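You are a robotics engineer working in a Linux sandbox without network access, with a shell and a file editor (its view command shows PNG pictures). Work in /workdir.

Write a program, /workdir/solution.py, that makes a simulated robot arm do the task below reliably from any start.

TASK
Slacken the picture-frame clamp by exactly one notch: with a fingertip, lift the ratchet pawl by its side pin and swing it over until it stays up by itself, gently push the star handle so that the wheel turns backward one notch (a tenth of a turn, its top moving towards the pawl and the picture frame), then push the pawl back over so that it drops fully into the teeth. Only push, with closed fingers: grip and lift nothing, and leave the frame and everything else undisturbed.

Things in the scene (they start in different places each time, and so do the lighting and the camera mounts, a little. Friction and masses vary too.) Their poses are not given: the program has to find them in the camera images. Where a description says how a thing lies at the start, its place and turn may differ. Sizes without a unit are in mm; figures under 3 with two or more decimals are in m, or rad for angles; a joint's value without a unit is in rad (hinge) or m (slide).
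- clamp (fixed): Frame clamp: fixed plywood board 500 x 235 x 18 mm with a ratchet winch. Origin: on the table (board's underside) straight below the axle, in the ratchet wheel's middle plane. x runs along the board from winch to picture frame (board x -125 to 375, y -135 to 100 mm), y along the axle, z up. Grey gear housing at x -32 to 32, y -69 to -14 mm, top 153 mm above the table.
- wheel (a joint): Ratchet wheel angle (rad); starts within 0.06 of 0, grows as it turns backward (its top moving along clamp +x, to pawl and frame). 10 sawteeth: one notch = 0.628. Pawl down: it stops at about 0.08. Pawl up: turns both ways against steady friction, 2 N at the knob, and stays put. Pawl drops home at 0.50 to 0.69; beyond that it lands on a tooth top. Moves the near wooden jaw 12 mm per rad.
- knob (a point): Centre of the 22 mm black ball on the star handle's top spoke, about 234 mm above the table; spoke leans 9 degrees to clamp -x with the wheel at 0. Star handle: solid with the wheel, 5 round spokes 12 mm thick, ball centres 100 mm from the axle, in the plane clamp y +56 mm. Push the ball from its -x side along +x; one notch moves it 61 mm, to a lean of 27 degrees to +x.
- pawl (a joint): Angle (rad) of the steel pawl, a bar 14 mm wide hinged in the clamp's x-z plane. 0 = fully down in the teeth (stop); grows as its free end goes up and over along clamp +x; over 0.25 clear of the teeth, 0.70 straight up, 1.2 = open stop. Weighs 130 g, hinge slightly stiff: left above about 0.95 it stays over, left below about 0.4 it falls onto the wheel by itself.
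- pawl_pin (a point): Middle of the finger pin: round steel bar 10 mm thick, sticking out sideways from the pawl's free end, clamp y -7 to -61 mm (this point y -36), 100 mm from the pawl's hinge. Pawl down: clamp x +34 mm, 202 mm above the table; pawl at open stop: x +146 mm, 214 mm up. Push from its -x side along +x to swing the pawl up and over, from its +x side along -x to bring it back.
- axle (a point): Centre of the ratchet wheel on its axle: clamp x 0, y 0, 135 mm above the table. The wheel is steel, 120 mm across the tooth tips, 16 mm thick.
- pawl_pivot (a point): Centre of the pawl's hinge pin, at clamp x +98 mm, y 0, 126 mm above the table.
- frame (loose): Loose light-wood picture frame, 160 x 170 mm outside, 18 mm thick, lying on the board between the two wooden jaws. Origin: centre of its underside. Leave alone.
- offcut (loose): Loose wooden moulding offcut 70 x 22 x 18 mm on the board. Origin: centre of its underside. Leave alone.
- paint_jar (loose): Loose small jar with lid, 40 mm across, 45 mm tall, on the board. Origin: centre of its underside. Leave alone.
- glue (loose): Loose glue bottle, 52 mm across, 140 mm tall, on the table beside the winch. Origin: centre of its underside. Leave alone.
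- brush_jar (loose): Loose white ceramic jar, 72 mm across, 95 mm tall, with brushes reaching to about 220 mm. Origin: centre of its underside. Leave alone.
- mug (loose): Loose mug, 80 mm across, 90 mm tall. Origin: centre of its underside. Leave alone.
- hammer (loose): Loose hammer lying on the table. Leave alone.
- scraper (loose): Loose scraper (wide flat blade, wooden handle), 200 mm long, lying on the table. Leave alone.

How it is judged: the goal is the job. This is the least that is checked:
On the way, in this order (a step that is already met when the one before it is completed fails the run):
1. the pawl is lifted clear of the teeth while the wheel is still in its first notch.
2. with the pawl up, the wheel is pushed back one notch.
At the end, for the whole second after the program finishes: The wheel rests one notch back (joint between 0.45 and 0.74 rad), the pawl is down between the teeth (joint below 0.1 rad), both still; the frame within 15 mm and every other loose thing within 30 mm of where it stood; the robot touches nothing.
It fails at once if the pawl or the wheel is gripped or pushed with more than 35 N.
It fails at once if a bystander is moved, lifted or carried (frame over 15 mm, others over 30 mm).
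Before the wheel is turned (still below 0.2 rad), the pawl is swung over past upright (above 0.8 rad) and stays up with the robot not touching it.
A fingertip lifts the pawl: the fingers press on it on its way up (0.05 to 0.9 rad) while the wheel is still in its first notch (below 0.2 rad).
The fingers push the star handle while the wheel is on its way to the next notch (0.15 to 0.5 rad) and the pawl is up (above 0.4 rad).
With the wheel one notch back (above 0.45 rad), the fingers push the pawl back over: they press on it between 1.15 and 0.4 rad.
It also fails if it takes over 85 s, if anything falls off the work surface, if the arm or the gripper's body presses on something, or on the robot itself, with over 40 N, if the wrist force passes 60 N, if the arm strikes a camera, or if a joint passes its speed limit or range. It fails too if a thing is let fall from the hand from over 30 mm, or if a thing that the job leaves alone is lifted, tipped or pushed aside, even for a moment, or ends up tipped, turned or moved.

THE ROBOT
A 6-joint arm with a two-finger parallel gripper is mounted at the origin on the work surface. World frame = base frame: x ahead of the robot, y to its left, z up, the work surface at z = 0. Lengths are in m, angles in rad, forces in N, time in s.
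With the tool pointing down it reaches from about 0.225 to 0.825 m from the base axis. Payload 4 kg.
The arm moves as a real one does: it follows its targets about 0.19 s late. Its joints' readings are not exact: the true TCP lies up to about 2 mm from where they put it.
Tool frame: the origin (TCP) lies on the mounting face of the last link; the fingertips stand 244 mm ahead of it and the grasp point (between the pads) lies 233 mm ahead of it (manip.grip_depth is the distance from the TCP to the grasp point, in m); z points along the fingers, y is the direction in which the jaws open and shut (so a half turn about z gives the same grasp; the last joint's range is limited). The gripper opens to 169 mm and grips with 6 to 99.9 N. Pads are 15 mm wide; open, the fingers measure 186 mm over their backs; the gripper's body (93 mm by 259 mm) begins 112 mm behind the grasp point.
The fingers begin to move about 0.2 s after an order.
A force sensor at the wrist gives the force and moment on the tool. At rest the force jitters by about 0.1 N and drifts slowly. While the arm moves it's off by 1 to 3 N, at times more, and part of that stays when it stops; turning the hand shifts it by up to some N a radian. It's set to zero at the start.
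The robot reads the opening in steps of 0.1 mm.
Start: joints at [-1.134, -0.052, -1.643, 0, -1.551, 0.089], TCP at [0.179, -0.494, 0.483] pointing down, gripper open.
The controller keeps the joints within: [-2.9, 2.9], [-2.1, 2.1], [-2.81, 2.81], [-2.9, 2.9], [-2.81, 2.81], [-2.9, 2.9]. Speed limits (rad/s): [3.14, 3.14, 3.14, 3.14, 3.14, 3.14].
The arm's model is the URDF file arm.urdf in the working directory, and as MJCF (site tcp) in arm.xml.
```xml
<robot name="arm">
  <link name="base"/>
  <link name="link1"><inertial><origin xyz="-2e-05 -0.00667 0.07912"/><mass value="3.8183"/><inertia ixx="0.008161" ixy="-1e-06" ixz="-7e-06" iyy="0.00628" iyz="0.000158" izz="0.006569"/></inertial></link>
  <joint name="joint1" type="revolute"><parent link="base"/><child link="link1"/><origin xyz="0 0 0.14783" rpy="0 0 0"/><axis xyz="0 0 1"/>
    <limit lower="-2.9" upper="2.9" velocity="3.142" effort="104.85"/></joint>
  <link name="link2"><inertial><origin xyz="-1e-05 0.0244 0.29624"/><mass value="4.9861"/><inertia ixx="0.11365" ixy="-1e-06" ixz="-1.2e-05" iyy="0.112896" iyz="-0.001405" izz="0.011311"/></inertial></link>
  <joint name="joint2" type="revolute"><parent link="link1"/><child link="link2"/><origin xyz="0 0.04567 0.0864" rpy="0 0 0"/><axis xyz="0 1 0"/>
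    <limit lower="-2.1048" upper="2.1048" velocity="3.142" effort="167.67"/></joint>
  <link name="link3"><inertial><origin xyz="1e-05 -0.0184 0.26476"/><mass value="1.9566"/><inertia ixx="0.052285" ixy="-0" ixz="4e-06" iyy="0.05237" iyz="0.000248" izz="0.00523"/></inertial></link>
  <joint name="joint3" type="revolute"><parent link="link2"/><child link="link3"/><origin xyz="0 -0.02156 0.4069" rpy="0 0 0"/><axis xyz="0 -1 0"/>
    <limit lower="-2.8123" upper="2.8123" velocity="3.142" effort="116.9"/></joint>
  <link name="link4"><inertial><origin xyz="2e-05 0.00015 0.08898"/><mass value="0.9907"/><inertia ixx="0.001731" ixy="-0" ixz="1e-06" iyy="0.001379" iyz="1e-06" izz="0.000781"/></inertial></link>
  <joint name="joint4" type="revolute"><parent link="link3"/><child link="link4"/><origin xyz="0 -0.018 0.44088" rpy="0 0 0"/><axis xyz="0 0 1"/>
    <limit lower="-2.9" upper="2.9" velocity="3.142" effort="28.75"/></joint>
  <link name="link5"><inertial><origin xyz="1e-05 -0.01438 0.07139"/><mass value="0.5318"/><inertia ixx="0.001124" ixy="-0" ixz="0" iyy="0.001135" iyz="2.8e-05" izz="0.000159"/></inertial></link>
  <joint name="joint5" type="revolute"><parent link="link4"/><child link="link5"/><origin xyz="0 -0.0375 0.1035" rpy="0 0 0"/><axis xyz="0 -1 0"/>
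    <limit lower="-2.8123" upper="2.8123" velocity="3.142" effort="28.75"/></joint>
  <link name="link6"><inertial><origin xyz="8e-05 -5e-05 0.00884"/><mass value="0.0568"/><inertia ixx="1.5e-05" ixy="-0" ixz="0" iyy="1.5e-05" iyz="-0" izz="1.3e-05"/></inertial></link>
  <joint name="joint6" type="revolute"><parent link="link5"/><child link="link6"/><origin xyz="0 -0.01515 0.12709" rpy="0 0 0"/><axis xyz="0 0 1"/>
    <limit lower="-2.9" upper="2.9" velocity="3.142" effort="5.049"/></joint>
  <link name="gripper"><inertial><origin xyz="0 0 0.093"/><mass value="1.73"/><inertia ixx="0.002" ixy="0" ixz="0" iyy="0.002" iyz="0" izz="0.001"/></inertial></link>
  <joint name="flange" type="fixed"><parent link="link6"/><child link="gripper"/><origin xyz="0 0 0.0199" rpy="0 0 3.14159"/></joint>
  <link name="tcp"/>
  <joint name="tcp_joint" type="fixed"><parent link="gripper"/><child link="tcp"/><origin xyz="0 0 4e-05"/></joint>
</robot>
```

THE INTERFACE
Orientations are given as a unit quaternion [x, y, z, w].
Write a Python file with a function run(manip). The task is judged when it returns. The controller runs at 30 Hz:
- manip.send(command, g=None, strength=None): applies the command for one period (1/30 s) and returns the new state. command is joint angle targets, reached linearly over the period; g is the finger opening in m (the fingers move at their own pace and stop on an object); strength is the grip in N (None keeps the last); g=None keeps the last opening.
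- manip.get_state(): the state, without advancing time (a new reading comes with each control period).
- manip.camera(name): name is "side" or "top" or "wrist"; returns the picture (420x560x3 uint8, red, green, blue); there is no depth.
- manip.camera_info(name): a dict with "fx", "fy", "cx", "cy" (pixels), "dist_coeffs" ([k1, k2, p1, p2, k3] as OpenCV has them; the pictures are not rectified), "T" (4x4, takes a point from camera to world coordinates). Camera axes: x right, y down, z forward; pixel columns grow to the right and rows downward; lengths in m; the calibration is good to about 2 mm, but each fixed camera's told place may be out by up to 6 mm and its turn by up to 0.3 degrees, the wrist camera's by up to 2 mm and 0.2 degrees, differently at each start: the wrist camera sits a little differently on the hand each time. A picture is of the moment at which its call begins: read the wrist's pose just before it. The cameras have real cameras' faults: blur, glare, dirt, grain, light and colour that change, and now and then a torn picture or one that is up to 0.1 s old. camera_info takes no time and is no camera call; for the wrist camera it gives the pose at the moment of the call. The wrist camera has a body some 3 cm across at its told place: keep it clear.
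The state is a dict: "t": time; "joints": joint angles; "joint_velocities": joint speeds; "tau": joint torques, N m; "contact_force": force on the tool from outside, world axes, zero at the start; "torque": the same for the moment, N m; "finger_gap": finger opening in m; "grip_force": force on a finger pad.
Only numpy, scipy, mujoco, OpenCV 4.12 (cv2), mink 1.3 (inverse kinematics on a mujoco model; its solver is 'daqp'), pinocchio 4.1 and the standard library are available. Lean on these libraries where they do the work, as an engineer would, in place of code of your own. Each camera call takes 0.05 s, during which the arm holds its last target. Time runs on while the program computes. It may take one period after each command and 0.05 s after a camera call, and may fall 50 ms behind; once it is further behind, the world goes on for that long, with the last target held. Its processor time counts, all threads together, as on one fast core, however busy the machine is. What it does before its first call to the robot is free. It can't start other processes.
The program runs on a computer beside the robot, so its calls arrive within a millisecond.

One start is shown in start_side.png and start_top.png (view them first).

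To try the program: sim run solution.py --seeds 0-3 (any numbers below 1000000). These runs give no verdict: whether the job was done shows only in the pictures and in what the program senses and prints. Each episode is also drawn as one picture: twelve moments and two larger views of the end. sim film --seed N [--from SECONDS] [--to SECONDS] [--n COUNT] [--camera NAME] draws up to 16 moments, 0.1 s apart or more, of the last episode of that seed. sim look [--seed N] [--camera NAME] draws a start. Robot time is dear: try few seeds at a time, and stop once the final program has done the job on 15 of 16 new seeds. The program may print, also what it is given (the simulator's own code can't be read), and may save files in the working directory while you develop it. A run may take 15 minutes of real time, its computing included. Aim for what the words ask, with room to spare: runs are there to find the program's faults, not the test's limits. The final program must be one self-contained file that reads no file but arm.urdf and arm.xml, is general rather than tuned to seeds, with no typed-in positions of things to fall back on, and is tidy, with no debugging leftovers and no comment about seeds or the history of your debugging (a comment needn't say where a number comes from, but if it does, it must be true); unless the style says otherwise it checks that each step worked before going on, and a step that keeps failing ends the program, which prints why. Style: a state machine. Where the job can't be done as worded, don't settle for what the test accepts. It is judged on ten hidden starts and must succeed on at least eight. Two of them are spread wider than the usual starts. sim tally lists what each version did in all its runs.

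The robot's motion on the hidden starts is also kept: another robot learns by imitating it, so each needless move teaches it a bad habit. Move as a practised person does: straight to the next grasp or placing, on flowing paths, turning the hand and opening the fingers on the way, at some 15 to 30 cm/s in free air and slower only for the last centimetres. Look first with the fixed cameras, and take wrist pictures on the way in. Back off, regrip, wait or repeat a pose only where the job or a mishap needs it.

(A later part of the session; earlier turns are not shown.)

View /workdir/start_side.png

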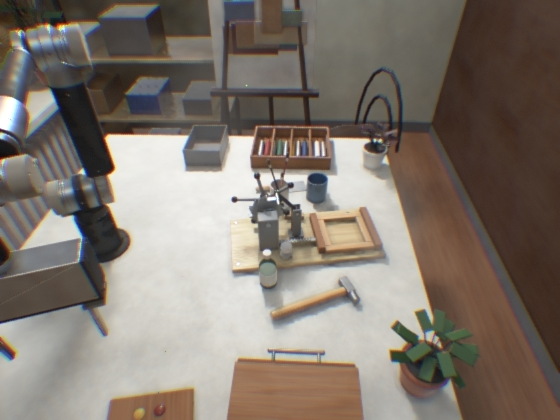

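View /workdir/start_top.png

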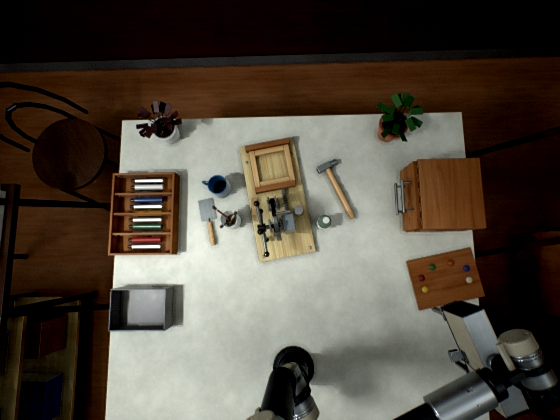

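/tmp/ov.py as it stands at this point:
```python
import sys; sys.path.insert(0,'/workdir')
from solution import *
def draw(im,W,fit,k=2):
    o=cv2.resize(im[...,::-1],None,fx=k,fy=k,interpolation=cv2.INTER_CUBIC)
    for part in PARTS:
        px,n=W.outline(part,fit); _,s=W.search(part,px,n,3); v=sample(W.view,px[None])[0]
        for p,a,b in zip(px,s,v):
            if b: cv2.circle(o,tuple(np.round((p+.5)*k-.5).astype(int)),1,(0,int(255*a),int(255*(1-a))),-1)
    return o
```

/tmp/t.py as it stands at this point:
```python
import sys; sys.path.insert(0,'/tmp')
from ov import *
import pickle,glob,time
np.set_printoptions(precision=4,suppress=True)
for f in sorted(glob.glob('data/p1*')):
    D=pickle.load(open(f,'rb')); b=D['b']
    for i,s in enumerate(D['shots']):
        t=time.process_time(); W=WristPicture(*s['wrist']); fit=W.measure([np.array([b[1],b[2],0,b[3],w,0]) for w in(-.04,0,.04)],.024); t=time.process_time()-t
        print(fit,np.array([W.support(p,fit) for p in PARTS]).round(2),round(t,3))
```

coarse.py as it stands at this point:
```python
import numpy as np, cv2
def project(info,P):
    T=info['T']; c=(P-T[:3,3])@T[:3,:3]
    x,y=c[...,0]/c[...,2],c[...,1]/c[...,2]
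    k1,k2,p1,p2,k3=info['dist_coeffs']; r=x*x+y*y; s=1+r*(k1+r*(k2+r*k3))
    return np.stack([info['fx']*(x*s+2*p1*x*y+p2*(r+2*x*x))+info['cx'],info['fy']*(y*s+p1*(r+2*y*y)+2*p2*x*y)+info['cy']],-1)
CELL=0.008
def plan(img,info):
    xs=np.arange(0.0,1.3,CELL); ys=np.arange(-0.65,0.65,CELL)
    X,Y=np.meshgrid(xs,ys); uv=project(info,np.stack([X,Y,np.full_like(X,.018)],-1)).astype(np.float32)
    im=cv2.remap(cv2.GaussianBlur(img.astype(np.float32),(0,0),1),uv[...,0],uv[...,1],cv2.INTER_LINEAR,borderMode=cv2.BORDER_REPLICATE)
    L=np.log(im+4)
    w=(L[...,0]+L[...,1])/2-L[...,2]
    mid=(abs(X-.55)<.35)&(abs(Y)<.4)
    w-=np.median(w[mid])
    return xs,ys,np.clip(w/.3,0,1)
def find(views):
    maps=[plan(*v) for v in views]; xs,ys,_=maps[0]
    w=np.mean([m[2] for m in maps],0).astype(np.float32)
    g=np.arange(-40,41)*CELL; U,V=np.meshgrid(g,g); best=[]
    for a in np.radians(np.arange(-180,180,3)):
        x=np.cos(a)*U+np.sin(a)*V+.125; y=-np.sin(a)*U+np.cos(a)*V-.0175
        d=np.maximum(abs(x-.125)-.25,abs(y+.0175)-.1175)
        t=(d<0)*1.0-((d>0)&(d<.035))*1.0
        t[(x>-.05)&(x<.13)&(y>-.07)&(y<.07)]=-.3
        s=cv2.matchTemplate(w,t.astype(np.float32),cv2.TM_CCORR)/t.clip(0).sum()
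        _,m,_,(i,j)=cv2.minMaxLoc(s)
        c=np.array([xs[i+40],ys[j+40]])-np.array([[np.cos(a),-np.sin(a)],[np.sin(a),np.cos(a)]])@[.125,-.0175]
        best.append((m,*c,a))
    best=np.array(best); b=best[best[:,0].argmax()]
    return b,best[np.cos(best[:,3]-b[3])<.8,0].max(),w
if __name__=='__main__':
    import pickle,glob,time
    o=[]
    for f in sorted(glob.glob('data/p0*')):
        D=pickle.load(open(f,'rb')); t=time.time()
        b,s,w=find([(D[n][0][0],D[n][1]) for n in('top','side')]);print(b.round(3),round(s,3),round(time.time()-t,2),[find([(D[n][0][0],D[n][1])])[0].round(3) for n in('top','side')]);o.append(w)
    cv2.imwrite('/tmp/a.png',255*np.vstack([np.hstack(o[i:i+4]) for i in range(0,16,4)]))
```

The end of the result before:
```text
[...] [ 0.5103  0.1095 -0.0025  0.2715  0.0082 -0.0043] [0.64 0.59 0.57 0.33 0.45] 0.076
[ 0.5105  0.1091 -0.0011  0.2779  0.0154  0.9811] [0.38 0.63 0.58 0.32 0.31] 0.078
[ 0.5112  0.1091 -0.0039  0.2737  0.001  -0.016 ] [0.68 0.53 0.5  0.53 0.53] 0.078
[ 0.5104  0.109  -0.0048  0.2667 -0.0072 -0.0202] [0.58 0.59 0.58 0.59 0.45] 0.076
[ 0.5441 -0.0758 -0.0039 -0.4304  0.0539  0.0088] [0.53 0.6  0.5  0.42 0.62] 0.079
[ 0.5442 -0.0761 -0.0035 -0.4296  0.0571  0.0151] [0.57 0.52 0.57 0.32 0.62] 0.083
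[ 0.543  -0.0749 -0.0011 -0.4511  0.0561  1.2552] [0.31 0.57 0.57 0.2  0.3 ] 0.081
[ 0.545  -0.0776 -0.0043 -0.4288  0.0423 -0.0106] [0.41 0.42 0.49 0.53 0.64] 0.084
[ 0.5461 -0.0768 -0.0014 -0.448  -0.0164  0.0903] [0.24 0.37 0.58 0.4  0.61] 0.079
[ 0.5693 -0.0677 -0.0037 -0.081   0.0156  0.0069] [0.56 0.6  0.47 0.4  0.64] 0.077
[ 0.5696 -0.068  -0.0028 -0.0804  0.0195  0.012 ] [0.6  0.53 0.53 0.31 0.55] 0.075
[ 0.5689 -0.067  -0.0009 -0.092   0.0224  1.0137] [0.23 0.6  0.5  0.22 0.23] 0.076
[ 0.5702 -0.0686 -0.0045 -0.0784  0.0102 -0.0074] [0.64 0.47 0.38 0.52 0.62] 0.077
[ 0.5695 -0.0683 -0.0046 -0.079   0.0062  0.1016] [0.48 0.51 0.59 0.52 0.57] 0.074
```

```bash
cd /workdir; python3 - <<'E'
p=open('probe2.py').read(); p=p[p.index('import pickle'):]
p=p.replace("go([0,PIN_Y,.27],.11); shot('d1'); go([0,PIN_Y,.25],.11); shot('d2'); arm.arrive()","arm.arrive()")
p=p.replace("WristPicture(*shot('d3')).measure(pose)","WristPicture(*shot('d0')).measure([np.array([*pose[:2],0,pose[2],w,0]) for w in(-.04,0,.04)],.024)")
p=p.replace("go(tip_on_pin(0.,1,STANDOFF),.11);","go([0,PIN_Y,.27],.11); shot('d1'); go([0,PIN_Y,.24],.11); shot('d2'); go(tip_on_pin(0.,1,STANDOFF),.11); shot('d3');")
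open('probe2_tail.py','w').write(p)
E
cat solution.py arm_part.py probe2_tail.py > probe2.py; sim run probe2.py --seeds 0-1
cat > /tmp/m.py <<'E'
import pickle,glob,cv2,numpy as np
for k,f in enumerate(sorted(glob.glob('data/p2*'))):
    D=pickle.load(open(f,'rb')); o=[]
    for s in D['shots']:
        im=s[1][...,::-1].copy(); cv2.putText(im,s[0]+str((s[3]*1000).round()),(5,400),0,.7,(0,255,255),2); o.append(im)
    cv2.imwrite(f'/tmp/s{k}.png',np.vstack([np.hstack(o[i:i+3]) for i in range(0,12,3)]))
E
python3 /tmp/m.py
```

View /tmp/s1.png

```text
seed 0: ran (16.74 s, 0.14 s of it while the program computed)
  peaks (forces smoothed over 0.04 s; joint_speed as a share of its limit): {'wrist_N': 7.8, 'joint_speed': 0.3}
  printed:
    [ 0.54892471 -0.08117087 -0.41887902] [ 0.5462 -0.076  -0.0017 -0.4354  0.0438  0.0935]
seed 1: ran (17.3 s, 0.13 s of it while the program computed)
  peaks (forces smoothed over 0.04 s; joint_speed as a share of its limit): {'wrist_N': 4.46, 'joint_speed': 0.22}
  printed:
    [0.5144794  0.11073994 0.2443461 ] [ 0.5131  0.1095 -0.0028  0.2624  0.0106 -0.0061]
seed 0 drawn, picture: /workdir/pics/film_21_0.png
seed 1 drawn, picture: /workdir/pics/film_21_1.png
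2 run
```

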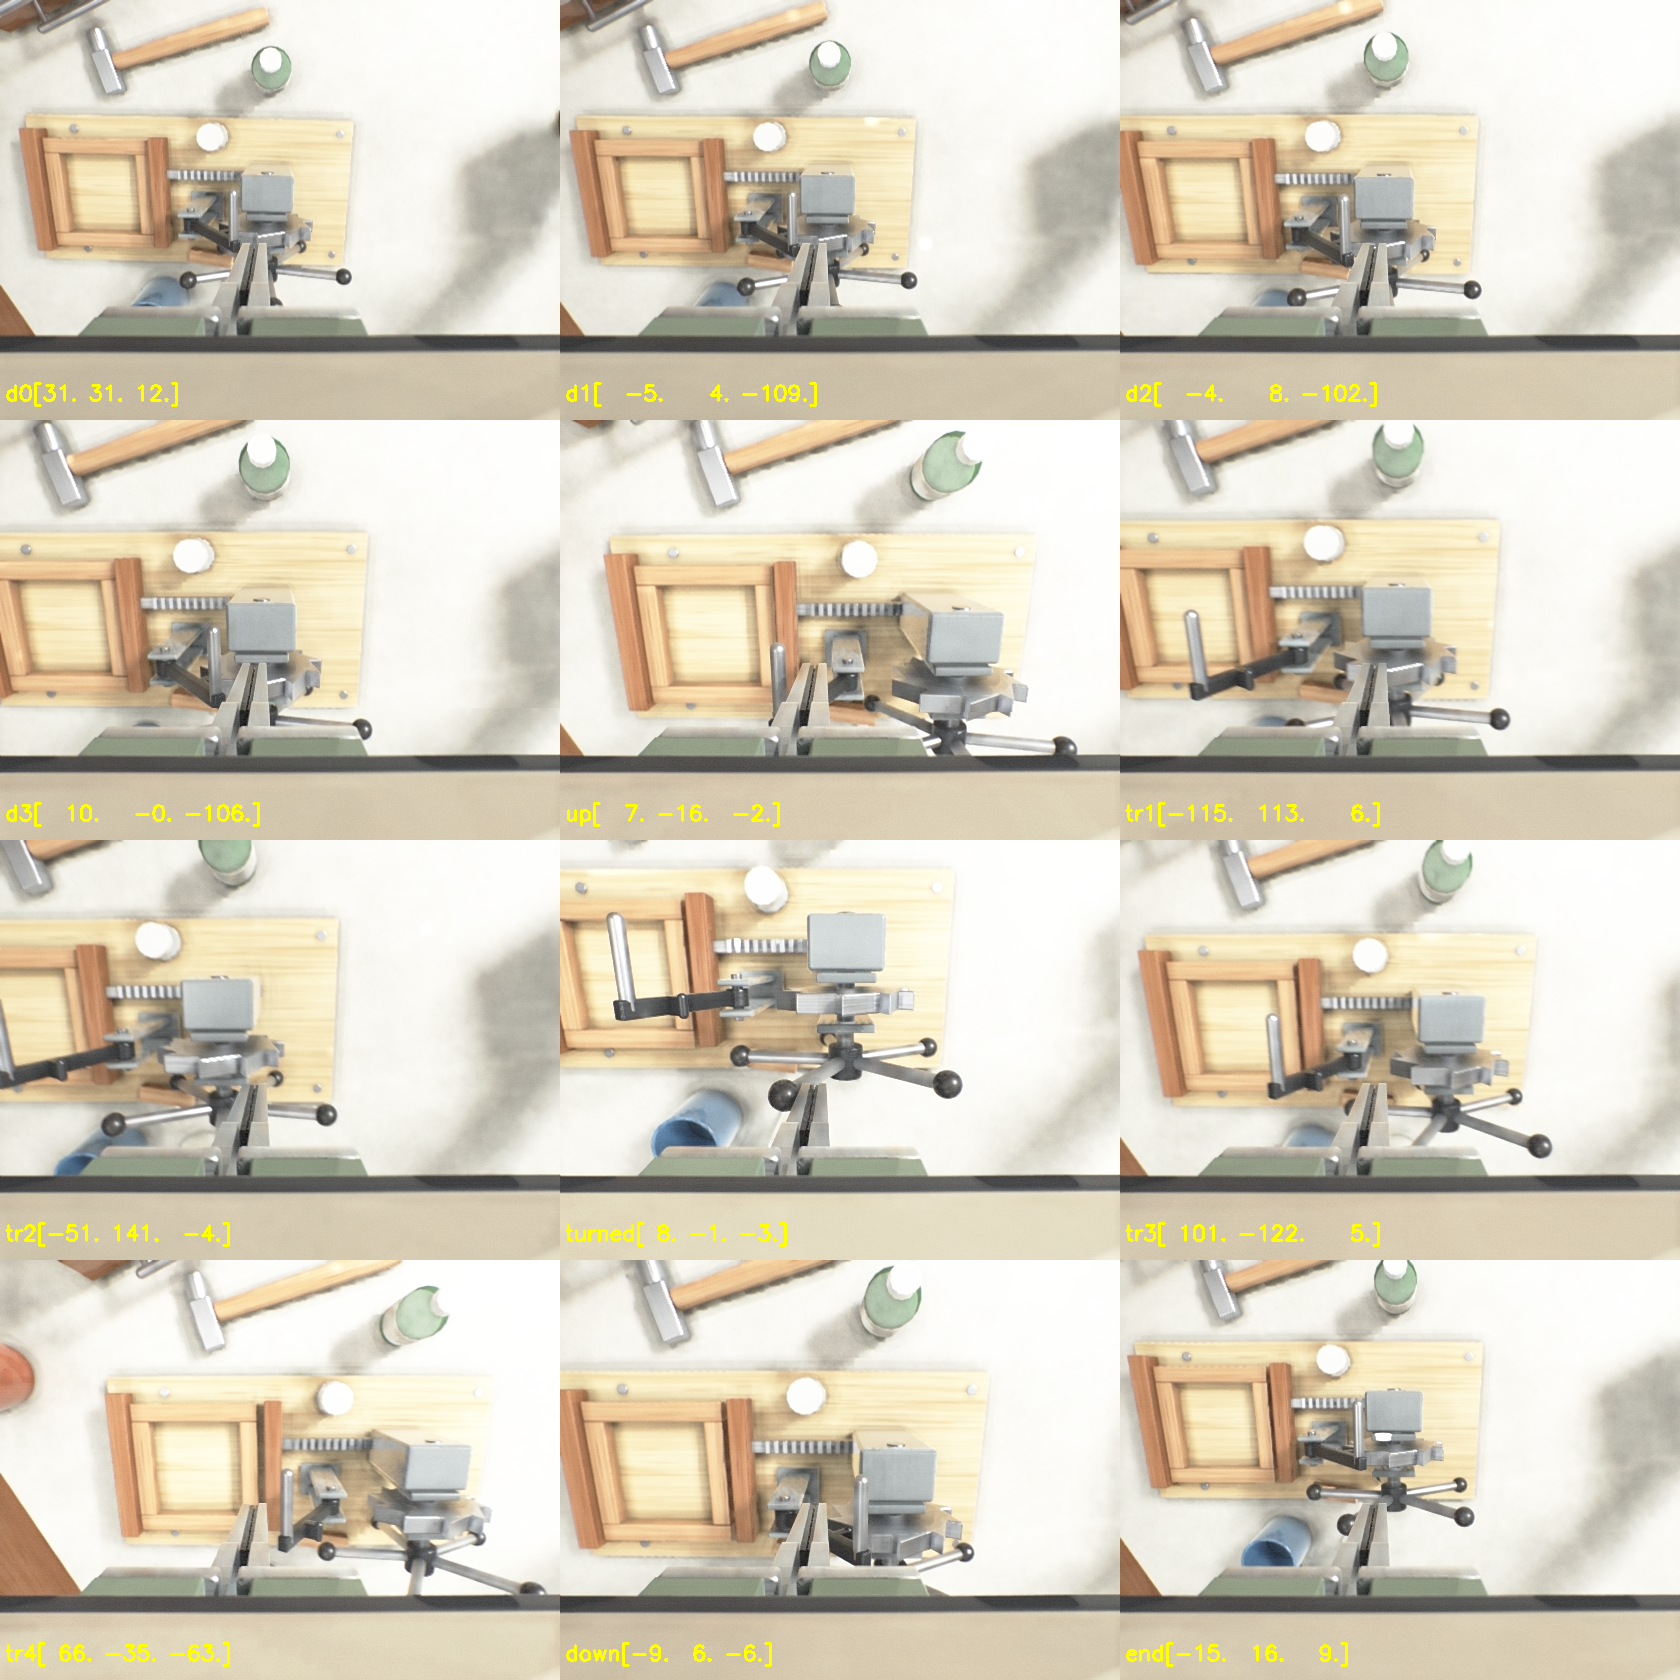

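```bash
cd /workdir; cat > /tmp/t.py <<'E'
import sys; sys.path.insert(0,'/tmp')
from ov import *
import pickle,glob,time
np.set_printoptions(precision=4,suppress=True,linewidth=150)
EXP=dict(d0=(0,0),d1=(0,0),d2=(0,0),d3=(0,0),up=(0,1.2),tr1=(0,1.2),tr2=(0,1.2),turned=(.6,1.2),tr3=(.6,1.2),tr4=(.6,1.2),down=(.6,0),end=(.6,0))
o=[]
for f in sorted(glob.glob('data/p2*')):
    D=pickle.load(open(f,'rb')); b=D['used']
    for tag,im,info,v,tt in D['shots']:
        t=time.process_time(); W=WristPicture(im,info); w,p=EXP[tag]; fit=W.measure([np.array([b[0],b[1],0,b[2],w+dw,p]) for dw in(-.04,0,.04)],.02); t=time.process_time()-t
        print(f'{tag:7}',fit,np.array([W.support(p,fit) for p in PARTS]).round(2),round(t,3),v.round(2))
        if tag in('d0','turned','end'): o.append(draw(im,W,fit,3)[200:900,100:1250])
cv2.imwrite('/tmp/a.png',np.vstack([np.hstack([o[i],o[i+3]]) for i in range(3)]))
import matplotlib; matplotlib.use('Agg'); import matplotlib.pyplot as plt
fig,ax=plt.subplots(2,1,figsize=(16,8))
for a,f in zip(ax,sorted(glob.glob('data/p2*'))):
    D=pickle.load(open(f,'rb')); a.plot([s['t'] for _,s in D['log']],np.array([s['contact_force'] for _,s in D['log']])@turn_z(D['used'][2]))
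    for s in D['shots']: a.axvline(s[4],c='k',lw=.5); a.text(s[4],3,s[0])
plt.savefig('/tmp/b.png')
E
python3 /tmp/t.py
```

View /tmp/a.png

View /tmp/b.png

```text
d0      [ 0.5131  0.1095 -0.0026  0.2635  0.0105  0.0943] [0.65 0.58 0.61 0.36 0.53] 0.201 [0.03 0.04 0.01]
d1      [ 0.5132  0.109  -0.0019  0.2613  0.0016  0.0903] [0.66 0.56 0.6  0.33 0.51] 0.072 [-0.    0.   -0.11]
d2      [ 0.5133  0.1088 -0.0036  0.2647 -0.0085  0.0803] [0.66 0.49 0.58 0.31 0.62] 0.072 [-0.  -0.  -0.1]
d3      [ 0.5142  0.109  -0.0002  0.2632 -0.002  -0.0069] [0.55 0.35 0.32 0.14 0.57] 0.072 [ 0.01  0.   -0.11]
up      [ 0.5135  0.111  -0.002   0.2766  0.0253  1.1907] [0.55 0.38 0.57 0.   0.86] 0.072 [ 0.01  0.   -0.  ]
tr1     [ 0.513   0.1106 -0.0036  0.273   0.0047  1.2275] [0.58 0.51 0.56 0.49 0.67] 0.073 [-0.16  0.01  0.  ]
tr2     [ 0.5134  0.11   -0.0027  0.2715  0.0089  1.2284] [0.47 0.59 0.51 0.39 0.82] 0.072 [-0.12  0.08 -0.  ]
turned  [ 0.5131  0.109  -0.003   0.2691  0.618   1.2237] [0.61 0.6  0.61 0.49 0.82] 0.073 [ 0.01  0.   -0.  ]
tr3     [ 0.5128  0.1103 -0.0029  0.2735  0.6221  1.2092] [0.56 0.49 0.66 0.44 0.71] 0.071 [ 0.16 -0.03  0.01]
tr4     [ 0.5116  0.1114 -0.0043  0.2773  0.6338  1.2059] [0.59 0.48 0.62 0.35 0.81] 0.072 [ 0.07  0.01 -0.06]
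down    [ 0.5143  0.1091 -0.0023  0.2584  0.6432 -0.0101] [0.66 0.33 0.4  0.02 0.63] 0.072 [-0.01 -0.   -0.01]
end     [ 0.5128  0.1092 -0.0029  0.2678  0.6222  0.0039] [0.62 0.6  0.62 0.19 0.6 ] 0.074 [-0.02 -0.    0.01]
d0      [ 0.5447 -0.0769 -0.0012 -0.4523  0.0369 -0.0018] [0.37 0.5  0.38 0.34 0.51] 0.075 [0.03 0.03 0.01]
d1      [ 0.5468 -0.077  -0.0015 -0.435   0.045   0.0829] [0.35 0.52 0.4  0.33 0.47] 0.074 [-0.01  0.   -0.11]
d2      [ 0.544  -0.0764  0.0002 -0.4507  0.0159  0.1156] [0.33 0.41 0.48 0.26 0.5 ] 0.073 [-0.    0.01 -0.1 ]
d3      [ 0.546  -0.0786 -0.0026 -0.4521  0.0513  0.    ] [0.4  0.24 0.17 0.22 0.4 ] 0.077 [ 0.01 -0.   -0.11]
up      [ 0.5467 -0.0756 -0.0023 -0.4296  0.0681  1.1993] [0.28 0.32 0.39 0.   0.83] 0.071 [ 0.01 -0.02 -0.  ]
tr1     [ 0.5468 -0.0753 -0.0033 -0.4267  0.0354  1.2302] [0.24 0.42 0.32 0.33 0.58] 0.073 [-0.12  0.11  0.01]
tr2     [ 0.5469 -0.0764 -0.0036 -0.4296  0.0434  1.2523] [0.28 0.56 0.41 0.33 0.75] 0.073 [-0.05  0.14 -0.  ]
turned  [ 0.5459 -0.0766 -0.0039 -0.4327  0.5935  1.2412] [0.31 0.52 0.52 0.5  0.7 ] 0.075 [ 0.01 -0.   -0.  ]
tr3     [ 0.5462 -0.0753 -0.0034 -0.4284  0.5994  1.2102] [0.27 0.39 0.52 0.21 0.67] 0.075 [ 0.1  -0.12  0.01]
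tr4     [ 0.5451 -0.0752 -0.0012 -0.4292  0.6036  1.2124] [0.2  0.38 0.46 0.27 0.7 ] 0.076 [ 0.07 -0.04 -0.06]
down    [ 0.5465 -0.0777 -0.0015 -0.4489  0.6126  0.9482] [0.37 0.27 0.28 0.01 0.55] 0.075 [-0.01  0.01 -0.01]
end     [ 0.5449 -0.0768 -0.0023 -0.4456  0.5891  0.8926] [0.35 0.52 0.51 0.02 0.57] 0.074 [-0.01  0.02  0.01]
Traceback (most recent call last):
  File "/tmp/t.py", line 14, in <module>
    import matplotlib; matplotlib.use('Agg'); import matplotlib.pyplot as plt
    ^^^^^^^^^^^^^^^^^
ModuleNotFoundError: No module named 'matplotlib'
```

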